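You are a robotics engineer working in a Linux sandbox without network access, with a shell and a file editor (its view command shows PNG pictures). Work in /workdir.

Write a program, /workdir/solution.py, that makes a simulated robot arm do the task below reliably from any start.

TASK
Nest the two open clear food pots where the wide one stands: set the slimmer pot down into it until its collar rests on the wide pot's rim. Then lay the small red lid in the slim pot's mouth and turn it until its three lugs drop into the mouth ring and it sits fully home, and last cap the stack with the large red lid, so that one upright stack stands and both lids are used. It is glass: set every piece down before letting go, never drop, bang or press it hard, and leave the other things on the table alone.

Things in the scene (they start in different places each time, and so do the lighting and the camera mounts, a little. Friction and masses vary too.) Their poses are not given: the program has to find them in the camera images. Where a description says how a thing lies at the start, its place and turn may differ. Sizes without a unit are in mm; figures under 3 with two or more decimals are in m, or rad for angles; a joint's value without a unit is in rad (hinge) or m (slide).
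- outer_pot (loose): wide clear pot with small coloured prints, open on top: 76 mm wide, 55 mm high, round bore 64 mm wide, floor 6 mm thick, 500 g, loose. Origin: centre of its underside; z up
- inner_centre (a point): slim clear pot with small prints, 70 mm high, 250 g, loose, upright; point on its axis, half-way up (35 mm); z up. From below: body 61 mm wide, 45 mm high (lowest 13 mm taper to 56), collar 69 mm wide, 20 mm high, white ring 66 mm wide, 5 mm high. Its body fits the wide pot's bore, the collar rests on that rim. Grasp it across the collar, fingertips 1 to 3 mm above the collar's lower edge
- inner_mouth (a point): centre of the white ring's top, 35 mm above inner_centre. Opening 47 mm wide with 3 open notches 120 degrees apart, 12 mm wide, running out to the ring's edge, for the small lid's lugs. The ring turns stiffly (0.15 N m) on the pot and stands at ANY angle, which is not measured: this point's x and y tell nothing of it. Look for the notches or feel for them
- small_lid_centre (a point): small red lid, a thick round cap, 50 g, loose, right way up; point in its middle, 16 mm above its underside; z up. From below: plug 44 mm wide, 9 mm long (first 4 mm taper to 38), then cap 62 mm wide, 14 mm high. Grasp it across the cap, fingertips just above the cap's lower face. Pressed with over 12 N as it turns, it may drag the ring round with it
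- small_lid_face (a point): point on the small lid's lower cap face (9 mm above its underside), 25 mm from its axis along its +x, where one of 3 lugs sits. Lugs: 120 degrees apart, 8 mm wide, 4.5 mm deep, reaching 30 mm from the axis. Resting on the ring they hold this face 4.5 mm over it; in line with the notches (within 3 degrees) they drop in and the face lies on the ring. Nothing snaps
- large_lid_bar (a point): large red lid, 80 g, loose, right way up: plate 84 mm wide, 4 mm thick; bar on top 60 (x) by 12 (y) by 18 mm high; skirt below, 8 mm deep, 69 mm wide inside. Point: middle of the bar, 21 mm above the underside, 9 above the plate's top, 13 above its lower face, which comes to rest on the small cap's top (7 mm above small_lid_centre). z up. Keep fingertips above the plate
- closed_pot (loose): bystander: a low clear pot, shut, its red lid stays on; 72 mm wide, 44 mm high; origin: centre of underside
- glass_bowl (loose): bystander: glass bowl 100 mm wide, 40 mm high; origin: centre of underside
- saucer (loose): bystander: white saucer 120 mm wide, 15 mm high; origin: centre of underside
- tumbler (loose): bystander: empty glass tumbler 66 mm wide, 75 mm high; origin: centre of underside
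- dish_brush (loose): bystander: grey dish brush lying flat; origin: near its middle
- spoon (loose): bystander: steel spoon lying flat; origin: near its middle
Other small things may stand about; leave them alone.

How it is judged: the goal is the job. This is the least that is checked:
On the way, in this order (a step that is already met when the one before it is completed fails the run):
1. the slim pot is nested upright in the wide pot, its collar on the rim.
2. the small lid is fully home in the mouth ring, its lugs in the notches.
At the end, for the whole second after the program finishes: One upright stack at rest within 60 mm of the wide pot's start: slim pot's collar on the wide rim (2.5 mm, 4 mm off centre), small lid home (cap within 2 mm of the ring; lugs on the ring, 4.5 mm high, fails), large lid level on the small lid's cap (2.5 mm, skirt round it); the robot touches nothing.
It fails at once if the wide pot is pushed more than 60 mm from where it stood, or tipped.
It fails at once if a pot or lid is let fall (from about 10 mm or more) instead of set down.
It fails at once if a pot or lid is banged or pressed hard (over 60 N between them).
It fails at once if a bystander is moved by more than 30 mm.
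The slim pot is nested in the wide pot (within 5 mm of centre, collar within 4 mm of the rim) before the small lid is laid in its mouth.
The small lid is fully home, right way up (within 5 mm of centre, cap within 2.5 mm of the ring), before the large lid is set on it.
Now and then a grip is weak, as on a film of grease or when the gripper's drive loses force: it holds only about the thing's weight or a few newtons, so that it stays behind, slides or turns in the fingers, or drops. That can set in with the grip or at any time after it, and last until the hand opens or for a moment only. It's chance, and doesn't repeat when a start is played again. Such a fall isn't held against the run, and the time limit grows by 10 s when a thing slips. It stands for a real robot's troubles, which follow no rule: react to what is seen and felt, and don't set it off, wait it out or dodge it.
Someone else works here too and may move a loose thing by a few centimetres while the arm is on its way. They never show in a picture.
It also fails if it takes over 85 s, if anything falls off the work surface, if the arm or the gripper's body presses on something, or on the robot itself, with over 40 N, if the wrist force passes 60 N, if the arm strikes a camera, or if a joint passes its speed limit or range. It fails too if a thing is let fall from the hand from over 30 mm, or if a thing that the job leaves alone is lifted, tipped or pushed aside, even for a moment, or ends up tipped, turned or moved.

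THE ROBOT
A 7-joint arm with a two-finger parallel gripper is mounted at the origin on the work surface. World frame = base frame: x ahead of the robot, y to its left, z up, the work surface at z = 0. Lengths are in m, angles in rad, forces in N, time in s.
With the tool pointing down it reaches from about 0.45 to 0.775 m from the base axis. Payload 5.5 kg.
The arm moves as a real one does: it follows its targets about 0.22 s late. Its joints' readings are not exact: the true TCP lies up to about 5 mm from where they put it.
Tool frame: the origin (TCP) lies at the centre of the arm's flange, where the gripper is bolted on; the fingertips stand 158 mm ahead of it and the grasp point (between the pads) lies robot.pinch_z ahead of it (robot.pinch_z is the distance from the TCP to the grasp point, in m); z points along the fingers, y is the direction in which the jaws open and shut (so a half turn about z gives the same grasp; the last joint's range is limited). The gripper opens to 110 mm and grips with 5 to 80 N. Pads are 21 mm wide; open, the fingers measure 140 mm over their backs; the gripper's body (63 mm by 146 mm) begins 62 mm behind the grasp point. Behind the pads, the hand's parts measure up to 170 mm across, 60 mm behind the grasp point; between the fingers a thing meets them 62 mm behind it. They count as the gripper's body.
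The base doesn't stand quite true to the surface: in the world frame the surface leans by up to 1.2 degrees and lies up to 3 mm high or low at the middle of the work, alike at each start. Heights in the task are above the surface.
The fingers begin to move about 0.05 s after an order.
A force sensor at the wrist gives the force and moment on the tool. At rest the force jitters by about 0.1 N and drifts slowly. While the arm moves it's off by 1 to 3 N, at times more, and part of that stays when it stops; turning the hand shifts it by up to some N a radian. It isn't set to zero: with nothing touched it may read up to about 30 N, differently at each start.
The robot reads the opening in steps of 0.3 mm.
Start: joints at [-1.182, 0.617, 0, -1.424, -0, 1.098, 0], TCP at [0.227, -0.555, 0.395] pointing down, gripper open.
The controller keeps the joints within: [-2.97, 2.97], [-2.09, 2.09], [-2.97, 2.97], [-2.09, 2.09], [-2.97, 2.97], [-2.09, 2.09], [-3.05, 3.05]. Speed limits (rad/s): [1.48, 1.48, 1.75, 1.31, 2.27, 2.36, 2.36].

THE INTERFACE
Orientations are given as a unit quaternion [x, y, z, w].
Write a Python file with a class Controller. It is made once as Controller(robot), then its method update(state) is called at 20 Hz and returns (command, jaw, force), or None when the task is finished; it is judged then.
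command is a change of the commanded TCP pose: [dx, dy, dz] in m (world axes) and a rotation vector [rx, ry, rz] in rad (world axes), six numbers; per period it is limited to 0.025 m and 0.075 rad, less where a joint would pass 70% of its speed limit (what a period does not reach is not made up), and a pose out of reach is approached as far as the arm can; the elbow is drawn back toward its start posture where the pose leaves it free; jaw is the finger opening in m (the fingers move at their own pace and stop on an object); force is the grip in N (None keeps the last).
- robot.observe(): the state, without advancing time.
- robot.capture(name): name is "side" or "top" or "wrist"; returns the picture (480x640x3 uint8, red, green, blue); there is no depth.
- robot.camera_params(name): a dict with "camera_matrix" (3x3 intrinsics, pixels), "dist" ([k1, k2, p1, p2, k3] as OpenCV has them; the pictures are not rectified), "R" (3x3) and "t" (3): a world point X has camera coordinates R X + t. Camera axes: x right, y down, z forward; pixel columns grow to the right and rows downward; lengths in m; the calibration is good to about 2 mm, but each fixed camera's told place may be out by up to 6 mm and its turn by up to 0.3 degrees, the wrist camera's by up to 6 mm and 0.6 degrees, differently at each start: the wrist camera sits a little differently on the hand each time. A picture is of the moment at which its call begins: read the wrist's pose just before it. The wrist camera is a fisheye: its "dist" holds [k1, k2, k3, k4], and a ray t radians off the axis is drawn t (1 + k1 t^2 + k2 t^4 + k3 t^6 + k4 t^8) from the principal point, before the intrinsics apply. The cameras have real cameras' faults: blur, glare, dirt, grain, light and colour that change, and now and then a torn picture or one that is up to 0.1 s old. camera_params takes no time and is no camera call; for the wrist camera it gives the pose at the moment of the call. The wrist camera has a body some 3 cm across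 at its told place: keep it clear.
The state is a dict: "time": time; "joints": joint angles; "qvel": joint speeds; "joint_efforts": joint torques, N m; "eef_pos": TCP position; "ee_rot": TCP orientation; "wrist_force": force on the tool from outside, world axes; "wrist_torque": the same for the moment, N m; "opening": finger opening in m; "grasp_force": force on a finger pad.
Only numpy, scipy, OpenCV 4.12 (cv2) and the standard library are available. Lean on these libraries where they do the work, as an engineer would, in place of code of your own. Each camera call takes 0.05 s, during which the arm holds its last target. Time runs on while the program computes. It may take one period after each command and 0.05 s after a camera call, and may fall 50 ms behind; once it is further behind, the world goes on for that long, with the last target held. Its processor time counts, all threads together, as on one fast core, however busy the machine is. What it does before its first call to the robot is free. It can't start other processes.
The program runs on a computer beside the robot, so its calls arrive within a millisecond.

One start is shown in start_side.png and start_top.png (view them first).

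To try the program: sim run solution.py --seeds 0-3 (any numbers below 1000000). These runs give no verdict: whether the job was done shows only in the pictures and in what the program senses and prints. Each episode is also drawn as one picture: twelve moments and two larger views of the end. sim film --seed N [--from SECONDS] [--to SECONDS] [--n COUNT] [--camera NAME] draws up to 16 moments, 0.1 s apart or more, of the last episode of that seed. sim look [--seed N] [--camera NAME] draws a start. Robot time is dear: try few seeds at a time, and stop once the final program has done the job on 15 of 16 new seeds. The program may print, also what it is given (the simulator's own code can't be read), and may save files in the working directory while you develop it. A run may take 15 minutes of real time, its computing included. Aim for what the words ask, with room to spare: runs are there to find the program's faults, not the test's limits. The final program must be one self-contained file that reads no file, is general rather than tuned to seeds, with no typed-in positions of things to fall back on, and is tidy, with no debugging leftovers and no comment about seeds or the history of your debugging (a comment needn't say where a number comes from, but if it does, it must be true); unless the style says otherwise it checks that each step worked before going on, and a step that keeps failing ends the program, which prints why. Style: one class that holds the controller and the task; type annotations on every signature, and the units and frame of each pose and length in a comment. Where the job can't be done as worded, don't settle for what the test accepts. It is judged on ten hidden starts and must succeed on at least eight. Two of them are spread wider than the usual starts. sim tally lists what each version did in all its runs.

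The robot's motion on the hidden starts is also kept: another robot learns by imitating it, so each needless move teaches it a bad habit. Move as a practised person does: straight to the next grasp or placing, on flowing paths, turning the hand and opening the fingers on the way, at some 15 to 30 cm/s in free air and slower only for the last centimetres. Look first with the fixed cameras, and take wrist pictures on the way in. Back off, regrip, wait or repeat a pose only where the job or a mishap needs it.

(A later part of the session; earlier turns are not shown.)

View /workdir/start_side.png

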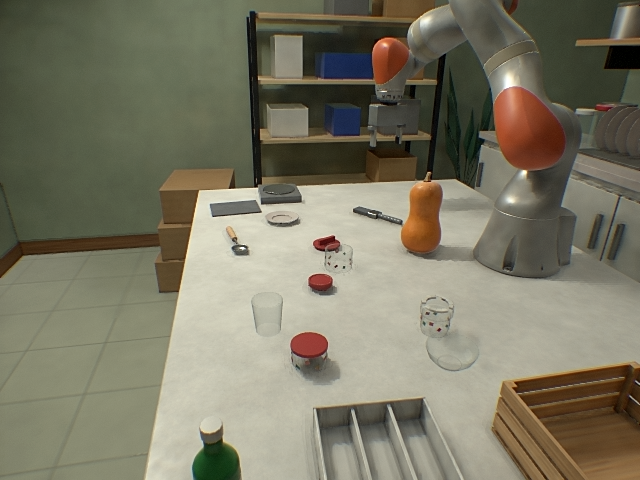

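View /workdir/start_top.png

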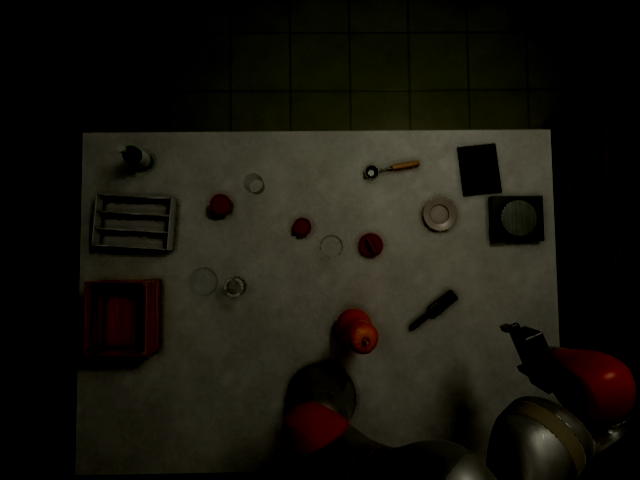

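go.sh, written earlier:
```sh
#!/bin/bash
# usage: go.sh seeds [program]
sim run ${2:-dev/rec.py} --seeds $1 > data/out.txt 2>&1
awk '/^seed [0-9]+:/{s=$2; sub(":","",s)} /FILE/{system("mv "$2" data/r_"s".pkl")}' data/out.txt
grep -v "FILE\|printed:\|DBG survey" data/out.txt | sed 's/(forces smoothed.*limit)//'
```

```bash
cd /workdir; cat > /tmp/e2.py <<'E'
import sys; sys.path.insert(0,'/workdir/dev')
from ed import Ed
e=Ed()
e.r('"small": (0.0304, 0.0103, 0.0215)','"small": (0.0304, 0.0098, 0.0210)')
e.r("where it first reaches into the stack and where it is home (m). grip: N.","where it first reaches into the stack and where it is home (m). play: how far it may slide down\n# the pads and still be placed (m). grip: N.")
e.r("seat=0.010, grip","seat=0.010, play=0.009, grip"); e.r("seat=0.071, grip","seat=0.071, play=0.004, grip"); e.r("seat=0.086, grip","seat=0.086, play=0.005, grip")
e.r("TOUCH_SPEED = 0.005","TOUCH_SPEED = 0.0045")
e.r("self.velocity = np.zeros(3)  # m/s, table frame\n        self.opening = 0.0","self.velocity, self.yaw_rate = np.zeros(3), 0.0  # m/s and rad/s, table frame\n        self.opening, self.squeeze = 0.0, 0.0  # m and N")
e.fn('_sense','''
    def _sense(self, state: dict) -> None:
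        tool = Rotation.from_quat(state["ee_rot"]).as_matrix()
        self.R = self.table_R.T @ tool @ TOOL_TO_HAND
        pos = self.table_R.T @ (state["eef_pos"] + TIP * tool[:, 2] - self.table_origin)
        yaw = self.ref[3] + self._wrap(np.arctan2(self.R[1, 0], self.R[0, 0]) - self.ref[3])
        elapsed = state["time"] - self.time
        if self.sent is not None and elapsed > 0:
            self.velocity, self.yaw_rate = (pos - self.pos) / elapsed, (yaw - self.yaw) / elapsed
        self.time, self.pos, self.yaw = state["time"], pos, yaw
        self.opening, self.squeeze = state["opening"], state["grasp_force"]
        self.lift_forces.append(float(self.table_R[:, 2] @ state["wrist_force"]))
''')
e.r('''        self.held_yaw = 0.0  # rad, the hand's yaw when it closed
''','''        self.grasp_offset = np.zeros(3)  # m, the same when the jaws closed
        self.held_yaw = 0.0  # rad, the held piece's yaw in the hand frame
        self.held_seen = 0.0  # s, when it was last seen in the hand
''')
e.fn('_pick','''
    def _pick(self, name: str) -> Steps:
        """Reach for a piece and close the jaws on it. Returns whether it is in the hand."""
        piece, move = self.pieces[name], MOVES[name]
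        yaw = self.ref[3] if np.linalg.norm(piece.pos[:2] - self.pos[:2]) < 0.005 else self._grasp_yaw(name)
        tips = self._grasp_height(name)

        def aim() -> Array:
            turned = self._nearest_yaw(piece.yaw, piece.pos) if name == "large" else yaw
            return np.r_[piece.pos[:2], piece.pos[2] + tips, turned]

        if not (yield from self._travel(name, aim, SIZES[name][1] - tips + 0.006, 0.115, move.opening)):
            yield from self._search(name)
            return False
        if name != "slim" and piece.pos[2] < self.pieces["wide"].level - 0.007:
            return self._fail("it lies upside down")
        self.watch = None
        self.jaw, self.grip = move.width - 0.01, move.grip
        self.ref[2], self.ref_rate[:] = max(self.ref[2], self.pos[2] - 0.0008), 0.0
        start = self.time
        while self.squeeze < 0.5 * move.grip and self.time < start + 0.6:
            yield
        width = self.opening
        if abs(width - move.width) > 0.004:
            yield from self._open(name)
            return self._fail(f"the jaws closed to {1000 * width:.0f} mm")
        self.held, self.held_yaw, self.held_seen, self.lean = name, piece.yaw - self.yaw, self.time, 0.0
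        self.offset = self.grasp_offset = self.R.T @ (piece.pos - self.pos) * [1.0, 0.0, 1.0]
        self.offsets.extend([self.offset] * 3)
        return True
''')
e.fn('_place','''
    def _place(self, name: str) -> Steps:
        """Carry the held piece to the stack, seat it and let go. Returns whether it is home."""
        piece, wide, move = self.pieces[name], self.pieces["wide"], MOVES[name]
        yaw = self._carry_yaw()

        def aim() -> Array:
            entry = wide.pos + np.r_[self.top, move.entry + 0.002]
            return np.r_[entry - self._turn(yaw) @ self.offset, yaw]

        in_stack = np.linalg.norm(piece.pos[:2] - wide.pos[:2]) < 0.006 and piece.pos[2] < wide.pos[2] + move.entry - 0.002
        for _ in range(3):
            cruise = max(0.085, move.entry + 0.02) - self.offset[2]
            if not in_stack and not (yield from self._travel("wide", aim, 0.005, cruise)):
                if not self._grip_is_sound():
                    break
                self._survey(["wide"])
                continue
            self.watch = None
            seat = wide.pos[2] + move.seat - self.offset[2]  # m, the fingertips' height with the piece home
            first = seat + (LUG_DEPTH if name == "small" else 0.0)
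            zero = yield from self._lower(first, seat - 0.003)
            print("DBG touch", name, (self.pos[2] - first) * 1e3, self.offset * 1e3, (self.offset-self.grasp_offset) * 1e3, self.lean, wide.pos*1e3)
            if self.pos[2] > first + 0.003 and not in_stack:
                self.trouble = "it catches on the rim"
                continue
            if name == "small" and self.pos[2] > seat + 0.4 * LUG_DEPTH:
                yield from self._turn_home(zero)
                print("DBG turned", (self.pos[2] - seat) * 1e3)
            yield from self._open(name)
            return self._check_seated(name)
        why = self.trouble
        yield from self._put_back(name)
        return self._check_seated(name) or self._fail(why)
''')
e.fn('_put_back','''
    def _put_back(self, name: str) -> Steps:
        """Set a badly held piece down where it was picked up, and open the hand."""
        origin, yaw = self.pieces[name].pos, self.ref[3]

        def aim() -> Array:
            return np.r_[origin + [0.0, 0.0, 0.008] - self._turn(yaw) @ self.offset, yaw]

        if self._is_gripped() and (yield from self._travel(None, aim, 0.005, max(self.ref[2], aim()[2] + 0.08))):
            ground = origin[2] - self.offset[2]
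            yield from self._lower(ground + 0.003, origin[2] - self.grasp_offset[2] - 0.003)
        yield from self._open(name)
''')
e.fn('_search','''
    def _search(self, name: str) -> Steps:
        """Lift the hand out of the side camera's way and find a lost piece on the surface again."""
        yield from self._withdraw()
        self.pieces[name].level = self.pieces["wide"].level
        self._survey([other for other in SIZES if other == "closed" or other in MOVES and other not in self.done])
''')
e.r('''        self.trouble = ""
''','''        self.done: list[str] = []  # the pieces that are home
        self.trouble = ""
''')
e.r('''                    break
                print(f"{self.time:.1f} s''','''                    self.done.append(name)
                    break
                print(f"{self.time:.1f} s''')
e.fn('_open','''
    def _open(self, name: str) -> Steps:
        """Open the jaws and take a fresh look at the piece, which may have left them already."""
        piece, wide, move = self.pieces[name], self.pieces["wide"], MOVES[name]
        if self.held:
            piece.pos, piece.yaw = self.pos + self.R @ self.offset, self.held_yaw + self.yaw
            if not self._is_gripped():
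                on_stack = np.linalg.norm(piece.pos[:2] - wide.pos[:2]) < 0.02
                piece.pos[2] = wide.level + (move.seat if on_stack else 0.0)
            piece.level = piece.pos[2]
        piece.sightings.clear()
        self.held, self.watch, self.jaw = None, None, move.opening
        rest, start = self.ref + 0.1 * self.ref_rate, self.time
        while self.time < start + 1.0 and (self.opening < self.jaw - 0.003 or len(piece.sightings) < 2):
            if self.opening > move.width + 0.002 and np.linalg.norm(self.velocity) < 0.03:
                self.watch, self.look_every = name, 1
            yield from self._steer(rest)
''')
e.fn('_turn_home','''
    def _turn_home(self, zero: float) -> Steps:
        """Turn the small lid under a light press until its lugs drop. zero: N read with nothing touched."""
        axis = self.ref[:2] + (self._turn(self.ref[3]) @ self.offset)[:2]  # m, table frame
        way = -np.sign(self._wrap(self.ref[3] - np.arctan2(axis[1], axis[0]))) or 1.0
        start = self.ref[3]

        def lead(yaw: float, z: float) -> None:
            self.ref = np.r_[axis - (self._turn(yaw) @ self.offset)[:2], z, yaw]

        rate, since, presses = 0.0, self.time, deque(maxlen=4)
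        while abs(self.ref[3] - start) < 2.6 and (rate or self.time < since + 1.5):
            press = self.lift_forces[-1] - zero
            if rate and press < 0.4 * np.median(presses):
                print("DBG drop at", self.time, self.yaw - start, press, np.array(presses))
                lead(self.yaw + 0.04 * way, self.ref[2])
                ring = self.pos[2]
                yield from self._lower(ring, ring - LUG_DEPTH - 0.0015)
                if self.pos[2] < ring - 0.6 * LUG_DEPTH:
                    return
                rate, since = 0.0, self.time
                continue
            presses.append(press)
            settled = self.time > since + 0.25
            if rate or settled and 0.6 * PRESS < press < 1.6 * PRESS:
                rate = min(rate + 2.0 * self.dt, 0.55)
            lead(self.ref[3] + way * rate * self.dt, self.ref[2] + settled * np.clip(press - PRESS, -6, 15) * 7e-5 * self.dt)
            yield
''')
e.r('''                self.ref[2], self.ref_rate[2] = self.pos[2], 0.0
                yield
                return zero
            if self.pos[2] < limit + 0.0003:''','''                self.ref[2], self.ref_rate[:] = self.pos[2], 0.0
                return zero
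            if self.pos[2] < limit + 0.0003 or not self._is_gripped():''')
e.r("np.clip(4.0 * (self.ref[2] - expected - 0.001), TOUCH_SPEED, 0.07)","np.clip(6.0 * (self.ref[2] - expected - 0.0006), TOUCH_SPEED, 0.07)")
e.fn('_travel','''
    def _travel(self, target: str | None, aim: Callable[[], Array], gate: float, cruise: float,
                jaw: float | None = None) -> Steps:
        """Arch over the other things to aim() (x, y, z in m, yaw in rad, table frame), watching the target.

        The fingertips cross at the height cruise (m, table frame) and stay gate (m) above the aim until
        the target is confirmed beneath them. jaw (m) is set on the way. An empty hand ends at rest,
        a full one still sinking slowly. Returns whether the hand arrived.
        """
        self.watch = target
        leave = min(self.ref[2] + 0.03, cruise - 0.005)
        aligned, waiting_since = False, self.time
        while True:
            goal = aim()
            away = np.linalg.norm(goal[:2] - self.pos[:2]) + 0.03 * abs(goal[3] - self.yaw)
            self.look_every = 4 if away > 0.15 else 2
            if self.held and not (self._grip_is_sound() if target else self._is_gripped()):
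                return False
            if aligned:
                aligned = away < 0.005
            else:
                aligned = away < (0.0015 if self.held else 0.003) and (not target or self._is_confirmed(target))
            if away > 0.005 or aligned:
                waiting_since = self.time
            elif self.time > waiting_since + 1.5:
                return self._fail(f"the {LABELS[target or self.held]} is not seen where it was")

            if aligned and self.held:
                if self.ref[2] < goal[2] + 0.001:
                    return True
                yield from self._steer(goal - [0.0, 0.0, 0.01, 0.0], min(0.15, 0.03 + 6.0 * (self.ref[2] - goal[2])))
            elif aligned:
                if abs(self.pos[2] - goal[2]) < 0.0012 and away < 0.0015:
                    return True
                yield from self._steer(goal, 0.15)
            else:
                arch = np.sqrt(1 - (1 - np.clip((away - 0.002) / 0.06, 0, 1)) ** 2)
                floor = goal[2] + gate + max(cruise - goal[2] - gate, 0.0) * arch
                glide = min(self.ref[2], floor + 0.35 * max(away - 0.06, 0.0))
                near = away < 0.005 and (not self.held or self.ref[2] > goal[2])
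                if near or self.ref[2] >= leave:
                    leave, self.jaw = -np.inf, jaw or self.jaw
                free = near or self.ref[2] >= max(floor - 0.002 - 0.035 * arch, leave)
                yield from self._steer(np.r_[goal[:2], max(floor, glide), goal[3]], 0.18, free)
''')
e.fn('_grip_is_sound','''
    def _is_gripped(self) -> bool:
        return self.opening > MOVES[self.held].width - 0.006

    def _grip_is_sound(self) -> bool:
        """Whether the held piece still sits in the fingers well enough to be placed."""
        slide = self.offset - self.grasp_offset  # m, hand frame
        if not self._is_gripped():
            return self._fail("it slipped out of the fingers")
        if not -MOVES[self.held].play < slide[2] < 0.004 or abs(slide[0]) > 0.006 or abs(self.lean) > 0.08:
            return self._fail("it slid in the fingers")
        return self.time < self.held_seen + 1.2 or self._fail("it is not seen in the fingers")
''')
e.fn('_is_confirmed','''
    def _is_confirmed(self, name: str) -> bool:
        """Whether a piece's two latest sightings are fresh and agree with its estimated place."""
        piece = self.pieces[name]
        latest = list(piece.sightings)[-2:]
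        return len(latest) == 2 and all(self.time - seen.time < 0.8 and np.linalg.norm(seen.pos[:2] - piece.pos[:2]) < 0.002
                                        for seen in latest)
''')
e.r("pose = np.r_[self.offset, piece.yaw - self.held_yaw, self.lean]","pose = np.r_[self.offset, self.held_yaw, self.lean]")
e.r("doubt = np.array([0.003, 0.001, 0.004, 0.2, 0.03])","doubt = np.array([0.003, 0.001, 0.006, 0.2, 0.01 if self.held in PRINTS else 1e-4])")
e.r("self.offset, self.lean = np.median(self.offsets, 0), (self.lean + fit.pose[4]) / 2","self.offset, self.held_seen = np.median(self.offsets, 0), self.time\n                self.held_yaw, self.lean = fit.pose[3:]")
e.fn('_note_sighting','''
    def _note_sighting(self, piece: Piece, pose: Array, distance: float) -> None:
        """Merge a sighting (m, rad, table frame) from a distance (m) into a piece's place."""
        # A late picture shows the piece shifted along with the hand: take out what lateness can explain.
        drift = self.velocity + np.cross([0.0, 0.0, self.yaw_rate], pose[:3] - self.pos)  # m/s
        speed = np.linalg.norm(drift)
        lateness = np.clip((pose[:3] - piece.pos) @ drift / (speed**2 + 1e-9), 0.0, 0.1)
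        late = lateness * speed > 0.0015 and len(piece.sightings) > 0
        pos = pose[:3] - late * lateness * drift
        moved = np.linalg.norm(pos[:2] - piece.pos[:2]) > 0.006
        while piece.sightings and (moved or piece.sightings[0].time < self.time - 1.0):
            piece.sightings.popleft()
        doubt = 0.02 * distance**2 + 0.01 * speed + 0.002 * late  # m
        piece.sightings.append(SimpleNamespace(time=self.time, pos=pos, weight=1 / doubt))
        places = np.array([seen.pos for seen in piece.sightings])
        weights = np.array([seen.weight for seen in piece.sightings])
        middle = np.quantile(places, 0.5, axis=0, weights=weights, method="inverted_cdf")
        weights = weights[:, None] ** 2 * (np.abs(places - middle) < 0.0012)
        piece.pos, piece.yaw = np.sum(weights * places, 0) / weights.sum(0), pose[3]
''')
e.r("if abs(error[2]) > 0.0028 or","if not -0.003 < error[2] < 0.0022 or")
e.r("np.sum(pdist([peak.place for peak in choice]) < 0.055)","np.sum(pdist(np.array([peak.place for peak in choice])) < 0.055)")
e.save()
E
python3 /tmp/e2.py;  dev/go.sh 0 | tail -22; python3 dev/tr.py 0 12 22 | grep "turn_home\|_open"
```

```text
seed 0: ran (30.72 s, 0.33 s of it while the program computed)
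  peaks : {'wrist_N': 14.05, 'joint_speed': 0.44}
    DBG touch slim 0.3546475399192339 [ -0.298  -0.129 -49.262] [-0.379 -0.129 -0.566] 0.005947667566420863 [477.157  76.537  -0.52 ]
    DBG seated slim [ 0.224 -0.152  1.09 ] 2
    DBG touch small -0.7044117526409099 [  0.252  -0.178 -12.268] [ 0.348 -0.178  0.583] 5.9482089309659126e-05 [477.318  76.451   0.667]
    DBG drop at 17.0667 1.6627677793060576 0.7618615727106146 [4.504 3.81  3.572 3.062]
    DBG turned -0.7659552252287094
    DBG seated small [0.783 0.503 0.239] 2
    DBG touch large -1.0900700801100005 [ -0.523  -0.229 -18.062] [-0.376 -0.229 -0.725] 0.000386338757290575 [477.336  76.104   0.689]
    DBG seated large [ 0.664  0.571 -1.178] 2
    The stack is complete after 29.3 s.
seed 0 drawn, picture: /workdir/pics/film_29_0.png
1 run
13.42 _place/_turn_home            [477.99  76.57  87.73] ref 87.73 yaw -15.4/-15.4 fz -5.23 [-0.29  6.24] tz -0.037 op 61.5 g 15.0
13.47 _place/_turn_home            [478.02  76.59  87.61] ref 87.73 yaw -15.4/-15.4 fz 0.87 [-1.68  6.17] tz -0.031 op 61.5 g 15.0
13.52 _place/_turn_home            [478.05  76.58  87.55] ref 87.73 yaw -15.4/-15.4 fz 3.47 [-2.29  6.08] tz -0.035 op 61.5 g 15.0
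13.57 _place/_turn_home            [478.03  76.59  87.59] ref 87.73 yaw -15.4/-15.4 fz 0.88 [-2.25  6.06] tz -0.038 op 61.5 g 15.0
13.62 _place/_turn_home            [478.02  76.58  87.66] ref 87.73 yaw -15.4/-15.4 fz -1.67 [-1.81  6.04] tz -0.044 op 61.5 g 15.0
13.67 _place/_turn_home            [478.    76.57  87.7 ] ref 87.73 yaw -15.4/-15.4 fz -3.73 [-1.32  6.04] tz -0.050 op 61.5 g 15.0
13.72 _place/_turn_home            [477.98  76.59  87.72] ref 87.73 yaw -15.4/-15.1 fz -5.13 [-1.15  6.06] tz -0.031 op 61.5 g 15.0
13.77 _place/_turn_home            [477.98  76.58  87.75] ref 87.74 yaw -15.4/-14.5 fz -6.01 [-0.85  6.11] tz -0.025 op 61.5 g 15.0
13.82 _place/_turn_home            [477.97  76.57  87.76] ref 87.73 yaw -15.4/-13.7 fz -6.75 [-0.59  6.01] tz -0.067 op 61.5 g 15.0
13.87 _place/_turn_home            [477.97  76.57  87.77] ref 87.73 yaw -15.3/-12.5 fz -7.05 [-0.47  6.23] tz -0.072 op 61.5 g 15.0
13.92 _place/_turn_home            [478.    76.56  87.79] ref 87.72 yaw -15.0/-11.1 fz -7.94 [-0.1   6.16] tz -0.069 op 61.5 g 15.0
13.97 _place/_turn_home            [478.02  76.59  87.79] ref 87.72 yaw -14.6/-9.5 fz -7.93 [0.07 6.37] tz -0.079 op 61.5 g 15.0
14.02 _place/_turn_home            [478.03  76.59  87.79] ref 87.71 yaw -14.0/-7.9 fz -8.46 [0.64 6.47] tz -0.070 op 61.5 g 15.0
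14.07 _place/_turn_home            [478.04  76.59  87.79] ref 87.70 yaw -13.1/-6.4 fz -8.33 [0.81 6.71] tz -0.074 op 61.5 g 15.0
14.12 _place/_turn_home            [478.04  76.59  87.79] ref 87.69 yaw -12.1/-4.8 fz -8.25 [0.94 6.25] tz -0.073 op 61.5 g 15.0
14.17 _place/_turn_home            [478.04  76.58  87.79] ref 87.69 yaw -10.8/-3.2 fz -7.89 [0.78 6.54] tz -0.062 op 61.5 g 15.0
14.22 _place/_turn_home            [478.02  76.59  87.78] ref 87.68 yaw -9.5/-1.6 fz -8.33 [0.82 6.14] tz -0.066 op 61.5 g 15.0
14.27 _place/_turn_home            [478.01  76.58  87.77] ref 87.67 yaw -8.1/-0.1 fz -8.30 [0.47 5.79] tz -0.080 op 61.5 g 15.0
14.32 _place/_turn_home            [478.02  76.56  87.76] ref 87.67 yaw -6.6/1.5 fz -7.89 [0.49 6.19] tz -0.058 op 61.5 g 15.0
14.37 _place/_turn_home            [478.01  76.55  87.76] ref 87.66 yaw -5.1/3.1 fz -7.92 [0.49 6.07] tz -0.064 op 61.5 g 15.0
14.42 _place/_turn_home            [478.01  76.55  87.76] ref 87.65 yaw -3.6/4.7 fz -7.92 [0.81 5.94] tz -0.068 op 61.5 g 15.0
14.47 _place/_turn_home            [478.    76.55  87.75] ref 87.65 yaw -2.0/6.2 fz -7.59 [0.73 5.84] tz -0.064 op 61.5 g 15.0
14.52 _place/_turn_home            [478.    76.54  87.74] ref 87.64 yaw -0.5/7.8 fz -7.57 [0.49 6.1 ] tz -0.054 op 61.5 g 15.0
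14.57 _place/_turn_home            [478.    76.53  87.74] ref 87.64 yaw 1.1/9.4 fz -7.68 [0.37 5.42] tz -0.072 op 61.5 g 15.0
14.62 _place/_turn_home            [477.99  76.51  87.73] ref 87.63 yaw 2.7/11.0 fz -7.91 [0.37 5.46] tz -0.046 op 61.5 g 15.0
14.67 _place/_turn_home            [477.98  76.52  87.73] ref 87.63 yaw 4.3/12.5 fz -7.69 [0.41 5.75] tz -0.058 op 61.5 g 15.0
14.72 _place/_turn_home            [477.99  76.51  87.72] ref 87.62 yaw 5.8/14.1 fz -7.72 [0.15 5.33] tz -0.055 op 61.5 g 15.0
14.77 _place/_turn_home            [477.98  76.5   87.72] ref 87.62 yaw 7.4/15.7 fz -7.19 [0.41 5.77] tz -0.052 op 61.5 g 15.0
14.82 _place/_turn_home            [477.99  76.5   87.72] ref 87.61 yaw 9.0/17.3 fz -7.50 [0.04 5.48] tz -0.060 op 61.5 g 15.0
14.87 _place/_turn_home            [477.98  76.49  87.71] ref 87.61 yaw 10.6/18.8 fz -8.09 [-0.05  5.06] tz -0.049 op 61.5 g 15.0
14.92 _place/_turn_home            [477.97  76.49  87.71] ref 87.60 yaw 12.1/20.4 fz -8.12 [0.21 4.78] tz -0.054 op 61.5 g 15.0
14.97 _place/_turn_home            [477.97  76.47  87.7 ] ref 87.60 yaw 13.7/22.0 fz -7.37 [-0.16  5.18] tz -0.053 op 61.5 g 15.0
15.02 _place/_turn_home            [477.97  76.46  87.69] ref 87.59 yaw 15.3/23.6 fz -8.06 [-0.15  4.75] tz -0.049 op 61.5 g 15.0
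15.07 _place/_turn_home            [477.96  76.44  87.68] ref 87.59 yaw 16.9/25.1 fz -7.28 [-0.14  5.08] tz -0.046 op 61.5 g 15.0
15.12 _place/_turn_home            [477.98  76.45  87.69] ref 87.58 yaw 18.4/26.7 fz -7.44 [-0.1   5.08] tz -0.050 op 61.5 g 15.0
15.17 _place/_turn_home            [477.97  76.43  87.68] ref 87.58 yaw 20.0/28.3 fz -7.51 [-0.49  5.07] tz -0.050 op 61.5 g 15.0
15.22 _place/_turn_home            [477.96  76.44  87.67] ref 87.57 yaw 21.6/29.9 fz -7.66 [0.14 4.71] tz -0.039 op 61.5 g 15.0
15.27 _place/_turn_home            [477.96  76.43  87.67] ref 87.57 yaw 23.2/31.4 fz -7.66 [-0.01  4.65] tz -0.042 op 61.5 g 15.0
15.32 _place/_turn_home            [477.96  76.41  87.66] ref 87.56 yaw 24.7/33.0 fz -7.68 [-0.2   4.45] tz -0.040 op 61.5 g 15.0
15.37 _place/_turn_home            [477.97  76.41  87.67] ref 87.55 yaw 26.3/34.6 fz -7.83 [0.03 4.25] tz -0.037 op 61.5 g 15.0
15.42 _place/_turn_home            [477.96  76.39  87.66] ref 87.55 yaw 27.9/36.2 fz -7.19 [-0.37  4.2 ] tz -0.038 op 61.5 g 15.0
15.47 _place/_turn_home            [477.96  76.39  87.65] ref 87.55 yaw 29.5/37.8 fz -7.67 [-0.23  4.36] tz -0.037 op 61.5 g 15.0
15.52 _place/_turn_home            [477.96  76.38  87.65] ref 87.54 yaw 31.0/39.3 fz -7.46 [-0.51  3.96] tz -0.033 op 61.5 g 15.0
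15.57 _place/_turn_home            [477.96  76.38  87.65] ref 87.54 yaw 32.6/40.9 fz -7.55 [0.33 3.87] tz -0.021 op 61.5 g 15.0
15.62 _place/_turn_home            [477.97  76.36  87.64] ref 87.53 yaw 34.2/42.5 fz -7.10 [0.9  3.99] tz -0.037 op 61.5 g 15.0
15.67 _place/_turn_home            [477.97  76.36  87.64] ref 87.53 yaw 35.8/44.1 fz -7.85 [0.58 4.04] tz -0.025 op 61.5 g 15.0
15.72 _place/_turn_home            [477.98  76.35  87.64] ref 87.52 yaw 37.3/45.6 fz -7.04 [0.38 4.09] tz -0.032 op 61.5 g 15.0
15.77 _place/_turn_home            [477.98  76.34  87.63] ref 87.52 yaw 38.9/47.2 fz -7.51 [0.1  3.79] tz -0.028 op 61.5 g 15.0
15.82 _place/_turn_home            [477.98  76.34  87.63] ref 87.51 yaw 40.5/48.8 fz -7.37 [-0.06  3.72] tz -0.026 op 61.5 g 15.0
15.87 _place/_turn_home            [477.98  76.33  87.62] ref 87.51 yaw 42.1/50.4 fz -7.56 [0.13 4.12] tz -0.039 op 61.5 g 15.0
15.92 _place/_turn_home            [477.97  76.31  87.61] ref 87.50 yaw 43.6/51.9 fz -7.80 [0.34 3.92] tz -0.016 op 61.5 g 15.0
15.97 _place/_turn_home            [477.98  76.31  87.61] ref 87.50 yaw 45.2/53.5 fz -7.59 [0.19 3.78] tz -0.039 op 61.5 g 15.0
16.02 _place/_turn_home            [477.98  76.3   87.61] ref 87.49 yaw 46.8/55.1 fz -7.39 [-0.15  3.21] tz -0.007 op 61.5 g 15.0
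16.07 _place/_turn_home            [477.99  76.3   87.61] ref 87.49 yaw 48.4/56.7 fz -7.38 [0.35 3.12] tz -0.023 op 61.5 g 15.0
16.12 _place/_turn_home            [477.99  76.29  87.6 ] ref 87.49 yaw 49.9/58.2 fz -7.21 [0.25 3.25] tz -0.022 op 61.5 g 15.0
16.17 _place/_turn_home            [477.99  76.27  87.6 ] ref 87.48 yaw 51.5/59.8 fz -7.45 [0.14 2.99] tz -0.024 op 61.5 g 15.0
16.22 _place/_turn_home            [477.99  76.28  87.59] ref 87.48 yaw 53.1/61.4 fz -7.22 [0.13 2.95] tz -0.038 op 61.5 g 15.0
16.27 _place/_turn_home            [478.01  76.27  87.6 ] ref 87.47 yaw 54.7/63.0 fz -7.21 [0.29 2.67] tz -0.023 op 61.5 g 15.0
16.32 _place/_turn_home            [478.01  76.26  87.59] ref 87.47 yaw 56.2/64.5 fz -7.19 [0.1  2.95] tz -0.030 op 61.5 g 15.0
16.37 _place/_turn_home            [478.01  76.25  87.59] ref 87.47 yaw 57.8/66.1 fz -7.20 [0.07 2.27] tz -0.038 op 61.5 g 15.0
16.42 _place/_turn_home            [478.01  76.24  87.58] ref 87.46 yaw 59.4/67.7 fz -7.26 [-0.01  2.3 ] tz -0.030 op 61.5 g 15.0
16.47 _place/_turn_home            [478.02  76.24  87.58] ref 87.46 yaw 61.0/69.3 fz -7.15 [0.27 2.6 ] tz -0.024 op 61.5 g 15.0
16.52 _place/_turn_home            [478.02  76.23  87.57] ref 87.46 yaw 62.5/70.8 fz -7.08 [0.32 2.89] tz -0.031 op 61.5 g 15.0
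16.57 _place/_turn_home            [478.03  76.22  87.57] ref 87.45 yaw 64.1/72.4 fz -7.34 [0.38 2.73] tz -0.029 op 61.5 g 15.0
16.62 _place/_turn_home            [478.03  76.21  87.57] ref 87.45 yaw 65.7/74.0 fz -7.53 [0.28 2.27] tz -0.033 op 61.5 g 15.0
16.67 _place/_turn_home            [478.04  76.21  87.57] ref 87.44 yaw 67.3/75.6 fz -7.22 [0.44 2.62] tz -0.029 op 61.5 g 15.0
16.72 _place/_turn_home            [478.04  76.19  87.56] ref 87.44 yaw 68.8/77.1 fz -7.73 [0.44 2.89] tz -0.021 op 61.5 g 15.0
16.77 _place/_turn_home            [478.04  76.2   87.55] ref 87.43 yaw 70.4/78.7 fz -7.66 [0.43 2.19] tz -0.022 op 61.5 g 15.0
16.82 _place/_turn_home            [478.04  76.19  87.55] ref 87.43 yaw 72.0/80.3 fz -7.55 [0.91 2.25] tz -0.036 op 61.5 g 15.0
16.87 _place/_turn_home            [478.05  76.18  87.54] ref 87.42 yaw 73.6/81.9 fz -7.65 [1.13 1.9 ] tz -0.016 op 61.5 g 15.0
16.92 _place/_turn_home            [478.05  76.17  87.53] ref 87.42 yaw 75.2/83.4 fz -8.34 [1.01 1.88] tz -0.013 op 61.5 g 15.0
16.97 _place/_turn_home            [478.04  76.15  87.51] ref 87.41 yaw 76.7/85.0 fz -8.58 [0.6  1.55] tz -0.008 op 61.5 g 15.0
17.02 _place/_turn_home            [478.05  76.15  87.5 ] ref 87.40 yaw 78.3/86.6 fz -9.09 [0.95 1.83] tz -0.016 op 61.5 g 15.0
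17.07 _place/_turn_home/_lower/_st [478.02  76.14  87.47] ref 87.17 yaw 79.9/82.2 fz -11.39 [1.07 1.45] tz 0.026 op 61.5 g 15.0
17.12 _place/_turn_home/_lower/_st [477.98  76.13  87.43] ref 86.95 yaw 81.5/82.2 fz -11.31 [1.1  2.05] tz 0.020 op 61.5 g 15.0
17.17 _place/_turn_home/_lower/_st [477.96  76.14  87.38] ref 86.72 yaw 82.6/82.2 fz -12.08 [0.93 1.84] tz 0.035 op 61.5 g 15.0
17.22 _place/_turn_home/_lower/_st [477.96  76.1   87.31] ref 86.50 yaw 82.9/82.2 fz -12.41 [0.99 1.64] tz 0.035 op 61.5 g 15.0
17.27 _place/_turn_home/_lower/_st [477.94  76.09  87.19] ref 86.27 yaw 82.8/82.2 fz -12.45 [1.   1.61] tz 0.005 op 61.5 g 15.0
17.32 _place/_turn_home/_lower/_st [477.93  76.1   87.04] ref 86.05 yaw 82.7/82.2 fz -12.45 [0.98 1.55] tz 0.040 op 61.5 g 15.0
17.37 _place/_turn_home/_lower/_st [477.94  76.1   86.88] ref 85.82 yaw 82.6/82.2 fz -12.47 [0.97 1.43] tz 0.033 op 61.5 g 15.0
17.42 _place/_turn_home/_lower/_st [477.93  76.12  86.69] ref 85.60 yaw 82.4/82.2 fz -12.59 [0.83 1.32] tz 0.026 op 61.5 g 15.0
17.47 _place/_turn_home/_lower/_st [477.92  76.11  86.48] ref 85.37 yaw 82.3/82.2 fz -12.32 [0.78 1.  ] tz 0.027 op 61.5 g 15.0
17.52 _place/_turn_home/_lower/_st [477.92  76.11  86.28] ref 85.15 yaw 82.3/82.2 fz -12.42 [0.61 1.2 ] tz 0.025 op 61.5 g 15.0
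17.57 _place/_turn_home/_lower/_st [477.92  76.11  86.07] ref 84.92 yaw 82.3/82.2 fz -12.74 [0.45 1.39] tz 0.038 op 61.5 g 15.0
17.62 _place/_turn_home/_lower/_st [477.9   76.11  85.84] ref 84.70 yaw 82.2/82.2 fz -12.47 [0.41 1.24] tz 0.034 op 61.5 g 15.0
17.67 _place/_turn_home/_lower/_st [477.91  76.1   85.62] ref 84.47 yaw 82.2/82.2 fz -12.19 [0.1  1.12] tz 0.040 op 61.5 g 15.0
17.72 _place/_turn_home/_lower/_st [477.89  76.1   85.4 ] ref 84.25 yaw 82.2/82.2 fz -12.10 [-0.05  1.62] tz 0.048 op 61.5 g 15.0
17.77 _place/_turn_home/_lower/_st [477.89  76.09  85.17] ref 84.02 yaw 82.2/82.2 fz -12.14 [-0.04  1.38] tz 0.047 op 61.5 g 15.0
17.82 _place/_turn_home/_lower/_st [477.89  76.1   84.95] ref 83.80 yaw 82.2/82.2 fz -11.89 [0.01 1.38] tz 0.046 op 61.5 g 15.0
17.87 _place/_turn_home/_lower/_st [477.89  76.1   84.73] ref 83.57 yaw 82.2/82.2 fz -12.01 [0.27 1.54] tz 0.043 op 61.5 g 15.0
17.92 _place/_turn_home/_lower/_st [477.89  76.1   84.5 ] ref 83.35 yaw 82.2/82.2 fz -11.98 [0.32 1.69] tz 0.037 op 61.5 g 15.0
17.97 _place/_turn_home/_lower/_st [477.89  76.11  84.27] ref 83.12 yaw 82.2/82.2 fz -11.81 [0.34 1.54] tz 0.044 op 61.5 g 15.0
18.02 _place/_turn_home/_lower/_st [477.9   76.1   84.06] ref 82.90 yaw 82.2/82.2 fz -11.93 [0.25 1.58] tz 0.045 op 61.5 g 15.0
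18.07 _place/_turn_home/_lower/_st [477.9   76.1   83.83] ref 82.67 yaw 82.2/82.2 fz -11.60 [0.5 1.8] tz 0.050 op 61.5 g 15.0
18.12 _place/_turn_home/_lower/_st [477.89  76.1   83.6 ] ref 82.45 yaw 82.2/82.2 fz -11.77 [0.64 1.68] tz 0.040 op 61.5 g 15.0
18.17 _place/_turn_home/_lower/_st [477.9   76.1   83.38] ref 82.22 yaw 82.2/82.2 fz -11.76 [0.58 1.71] tz 0.042 op 61.5 g 15.0
18.22 _place/_open/_steer          [477.91  76.12  83.17] ref 83.17 yaw 82.2/82.2 fz -9.07 [0.01 1.91] tz 0.037 op 61.5 g 15.0
18.27 _place/_open/_steer          [477.94  76.15  83.02] ref 83.17 yaw 82.2/82.2 fz -0.35 [-1.91  1.86] tz 0.017 op 61.5 g 15.0
18.32 _place/_open/_steer          [477.97  76.13  82.85] ref 83.17 yaw 82.2/82.2 fz -12.16 [0.93 1.39] tz 0.015 op 69.1 g 0.0
18.37 _place/_open/_steer          [477.94  76.12  82.82] ref 83.17 yaw 82.2/82.2 fz -11.96 [1.01 1.41] tz 0.017 op 73.5 g 0.0
```

View /workdir/pics/film_29_0.png

```bash
cd /workdir; cat > dev/plot.py <<'E'
import sys; sys.path.insert(0,'dev')
from show import *
rows=[]
for sd in sys.argv[1:]:
    L=load(sd)['log']; t=np.array([l['time'] for l in L]); P=np.array([l['pos'] for l in L]); Y=np.array([l['yaw'] for l in L])
    W,H=1900,330; v=np.full((H,W,3),255,np.uint8); sx=(W-20)/max(30,t[-1])
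    def pl(t,y,col): cv2.polylines(v,[np.c_[10+t*sx,H-20-y].round().astype(np.int32)],False,col,1,cv2.LINE_AA)
    for k in range(0,int(t[-1])+1): cv2.line(v,(int(10+k*sx),0),(int(10+k*sx),H-20),(235,235,235)); cv2.putText(v,str(k),(int(6+k*sx),H-5),0,.4,(0,0,0))
    for k in (0,100,200,300): cv2.line(v,(0,H-20-k),(W,H-20-k),(220,220,220))
    V=np.diff(P,axis=0)/np.diff(t)[:,None]; tm=(t[1:]+t[:-1])/2
    pl(t,P[:,2]*1e3,(255,0,0)); pl(tm,np.linalg.norm(V,axis=1)*1e3,(0,0,0)); pl(tm,abs(np.diff(Y)/np.diff(t))*100,(0,160,0)); f=np.array([l['fz'] for l in L]); pl(t,(f-f[0])*4+200,(0,0,255)); pl(t,np.array([l['opening'] for l in L])*1e3,(200,150,200))
    cv2.putText(v,sd,(20,20),0,.7,(0,0,0)); rows.append(v)
cv2.imwrite('pics/b.png',np.vstack(rows))
E
python3 dev/plot.py 0; python3 dev/show.py 0 18 40
```

View /workdir/pics/b.png

View /workdir/pics/a.png

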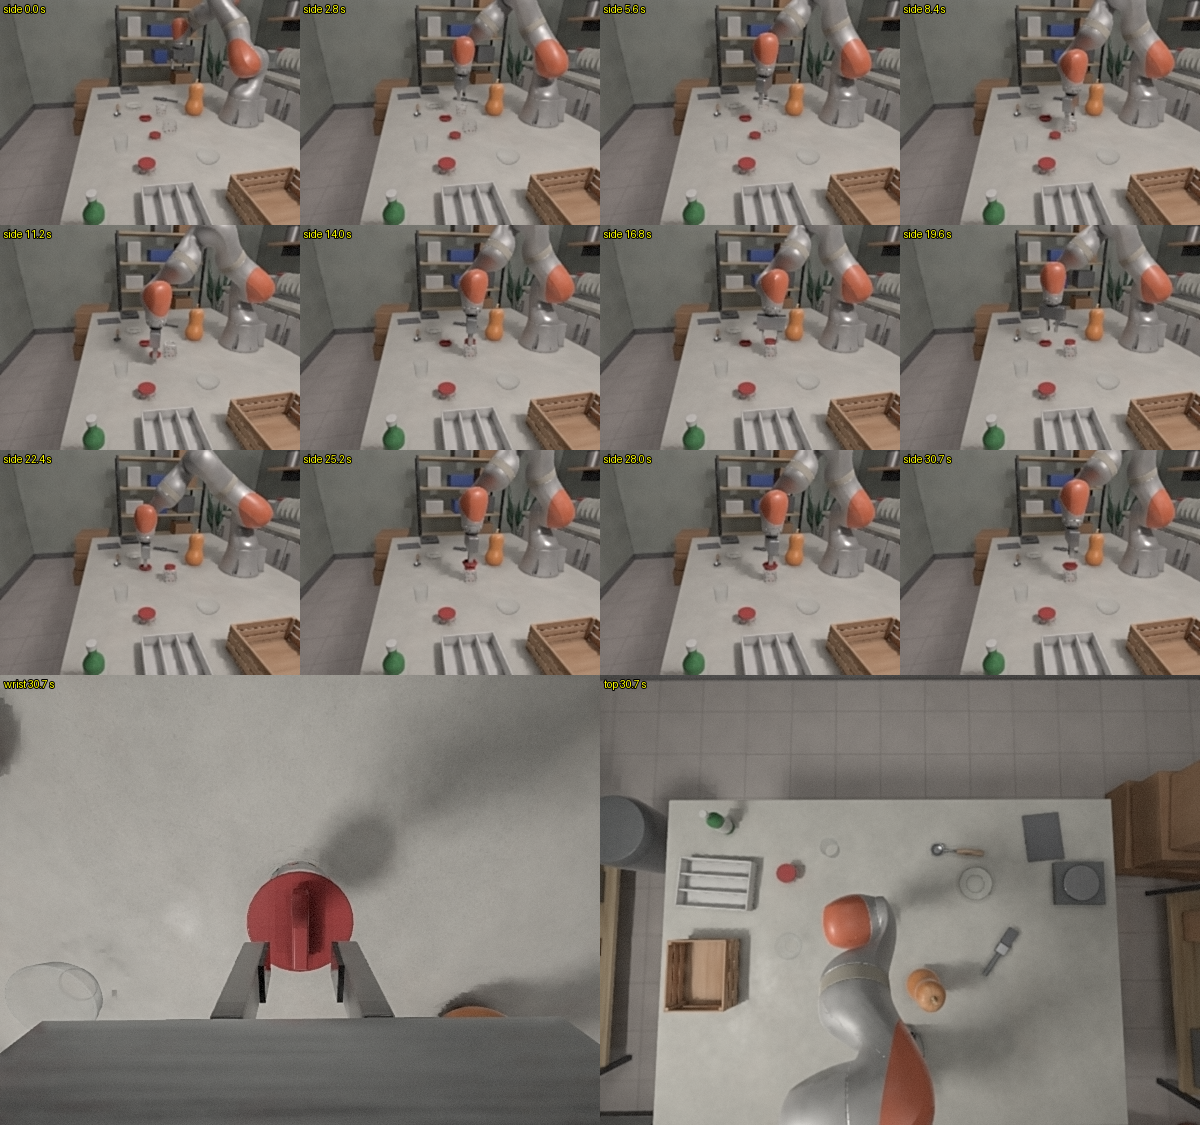

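```text
18.37 small [477.9  76.1  82.8] v1 [478.1  76.9  71.9  97.6  -0. ] n36 | None - 0.019
18.47 small [478.   76.1  83. ] v1 [478.1  77.   71.9  97.6  -0. ] n36 | None - 0.021
18.57 large [478.   76.1  83.1] v1 - | None - 0.007
18.82 large [478.   76.1  94.6] v85 - | None - 0.007
19.07 large [484.5  69.8 110.8] v89 - | None - 0.012
19.32 large [513.3  38.2 114.4] v231 - | None - 0.013
19.57 large [550.6 -14.8 114.9] v260 [582.3 -96.2  -0.9  84.4  -0. ] n23 | None - 0.019
19.72 large [567.3 -45.7 114.9] v208 [582.2 -96.2   1.2  67.7  -0. ] n30 | None - 0.015
19.87 large [576.5 -71.3 114.9] v157 [582.3 -96.7   1.4  -7.2  -0. ] n32 | None - 0.017
20.02 large [580.4 -86.9 114.2] v81 [582.3 -96.9   1.4  -6.8  -0. ] n35 | None - 0.020
20.17 large [581.7 -93.4 112.2] v33 [582.4 -97.    1.4  -6.3  -0. ] n36 | None - 0.019
20.32 large [582.1 -95.6 107.2] v37 [582.5 -97.    1.6  -6.4  -0. ] n36 | None - 0.021
20.47 large [582.2 -96.4 101.2] v39 [582.4 -97.3   0.   -8.   -0. ] n36 | None - 0.016
20.62 large [582.3 -96.7  95.3] v37 [582.5 -97.1   1.6  -6.3  -0. ] n34 | None - 0.023
20.77 large [582.3 -96.8  89.7] v37 [582.4 -97.2   1.3  -6.3  -0. ] n33 | None - 0.021
20.92 large [582.4 -96.9  82. ] v53 [582.2 -97.3  -0.7  -7.1  -0. ] n32 | None - 0.021
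21.07 large [582.4 -97.   72.1] v67 [582.1 -97.3   1.1  -6.1   0. ] n30 | None - 0.019
21.22 large [582.6 -97.1  60.3] v84 [582.2 -97.2   1.5  -7.    0. ] n28 | None - 0.018
21.37 large [582.5 -97.2  42.6] v118 [582.  -97.2   1.2  -7.7   0. ] n25 | None - 0.024
21.52 large [582.3 -97.2  27.8] v80 [581.7 -97.1  -1.2  -7.4  -0. ] n25 | None - 0.020
21.67 large [582.2 -97.2  21.3] v30 [581.7 -97.1   0.7  -7.    0. ] n24 | None - 0.023
21.82 large [582.1 -97.2  19.1] v9 [581.7 -97.1   0.5  -6.7   0. ] n26 | None - 0.020
22.17 wide [581.9 -97.2  18. ] v0 - | large [ -0.3  -0.3 -17.7   0.2   0. ] n26 0.014
22.42 wide [581.7 -97.1  24.2] v66 - | large [ -0.3  -0.2 -17.7   0.2   0. ] n26 0.019
22.67 wide [582.1 -97.1  60.8] v189 - | large [ -0.5  -0.2 -18.1   0.2   0. ] n26 0.016
22.92 wide [581.2 -94.  106.6] v162 [478.1  73.3   0.1 101.5  -0. ] n6 | large [ -0.5  -0.1 -17.7   0.2   0. ] n26 0.034
23.17 wide [569.9 -64.4 127.5] v196 [474.7  80.2   0.5 101.5  -0. ] n9 | large [ -0.4  -0.1 -17.5   0.2   0. ] n26 0.030
23.42 wide [542.6  -8.8 130.9] v268 - | large [ -0.5  -0.2 -17.6   0.2   0. ] n26 0.028
23.57 wide [521.4  24.3 131.3] v237 - | large [ -0.3  -0.  -17.    0.2   0. ] n22 0.019
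23.72 wide [502.1  49.3 131.3] v184 - | large [ -0.4  -0.  -17.2   0.2   0. ] n22 0.021
23.87 wide [488.2  64.9 131.1] v110 - | large [ -0.5  -0.2 -18.    0.2   0. ] n26 0.018
24.02 wide [481.9  71.1 129.6] v41 - | large [ -0.5  -0.1 -17.9   0.2   0. ] n26 0.020
24.17 wide [479.9  73.1 126.5] v25 - | large [ -0.5  -0.2 -18.1   0.2   0. ] n26 0.020
24.32 wide [479.4  73.6 122.8] v24 - | large [ -0.5  -0.2 -18.1   0.2   0. ] n26 0.019
24.47 wide [479.2  73.8 120.3] v13 - | large [ -0.5  -0.2 -17.9   0.2   0. ] n26 0.020
24.62 wide [479.2  73.9 119.3] v4 - | large [ -0.5  -0.2 -18.1   0.2   0. ] n26 0.026
24.77 wide [479.2  73.9 119. ] v1 - | large [ -0.5  -0.2 -18.    0.2   0. ] n26 0.024
24.92 wide [479.2  74.  118.9] v0 - | large [ -0.5  -0.2 -17.9   0.2   0. ] n26 0.023
25.07 wide [479.2  74.  118.9] v0 - | large [ -0.5  -0.2 -17.9   0.2   0. ] n26 0.021
25.22 wide [479.2  74.  118.8] v0 - | large [ -0.5  -0.2 -18.    0.2   0. ] n26 0.019
25.37 wide [479.2  74.  118.8] v0 - | large [ -0.5  -0.2 -17.9   0.2   0. ] n26 0.025
25.52 wide [479.2  74.  118.7] v0 - | large [ -0.5  -0.2 -17.9   0.2   0. ] n26 0.026
25.94 wide [479.2  73.9 119. ] v5 - | large [ -0.5  -0.2 -17.9   0.2   0. ] n26 0.022
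26.09 wide [479.2  74.  122.5] v26 - | large [ -0.5  -0.2 -18.2   0.2   0. ] n26 0.025
26.24 wide [479.2  74.  125.3] v14 - | large [ -0.5  -0.2 -17.9   0.2   0. ] n26 0.020
26.39 wide [479.2  74.2 126.4] v8 - | large [ -0.5  -0.2 -17.9   0.2   0. ] n26 0.024
26.54 wide [479.1  79.5 126.8] v43 [477.3  76.6   0.7 101.5  -0. ] n4 | large [ -0.6  -0.2 -18.2   0.2   0. ] n26 0.029
26.69 wide [479.   84.5 126.4] v25 - | large [ -0.5  -0.2 -18.2   0.2   0. ] n26 0.027
26.84 wide [478.8  82.7 124.6] v24 [477.3  76.2   0.7 101.7  -0. ] n4 | large [ -0.5  -0.2 -18.1   0.2   0. ] n26 0.027
26.99 wide [478.7  79.5 124.3] v17 [477.4  75.6   0.7 101.6  -0. ] n4 | large [ -0.5  -0.2 -18.1   0.2   0. ] n26 0.033
27.14 wide [478.7  77.9 123.6] v10 - | large [ -0.5  -0.2 -18.1   0.2   0. ] n26 0.023
27.29 wide [478.7  77.2 121.7] v18 - | large [ -0.5  -0.2 -18.1   0.2   0. ] n26 0.023
28.54 large [478.6  76.8 103.3] v1 [478.   76.7  85.6  -8.    0. ] n26 | None - 0.016
28.64 large [478.7  76.8 103.5] v2 [478.   76.7  85.4  -7.3   0. ] n24 | None - 0.018
```

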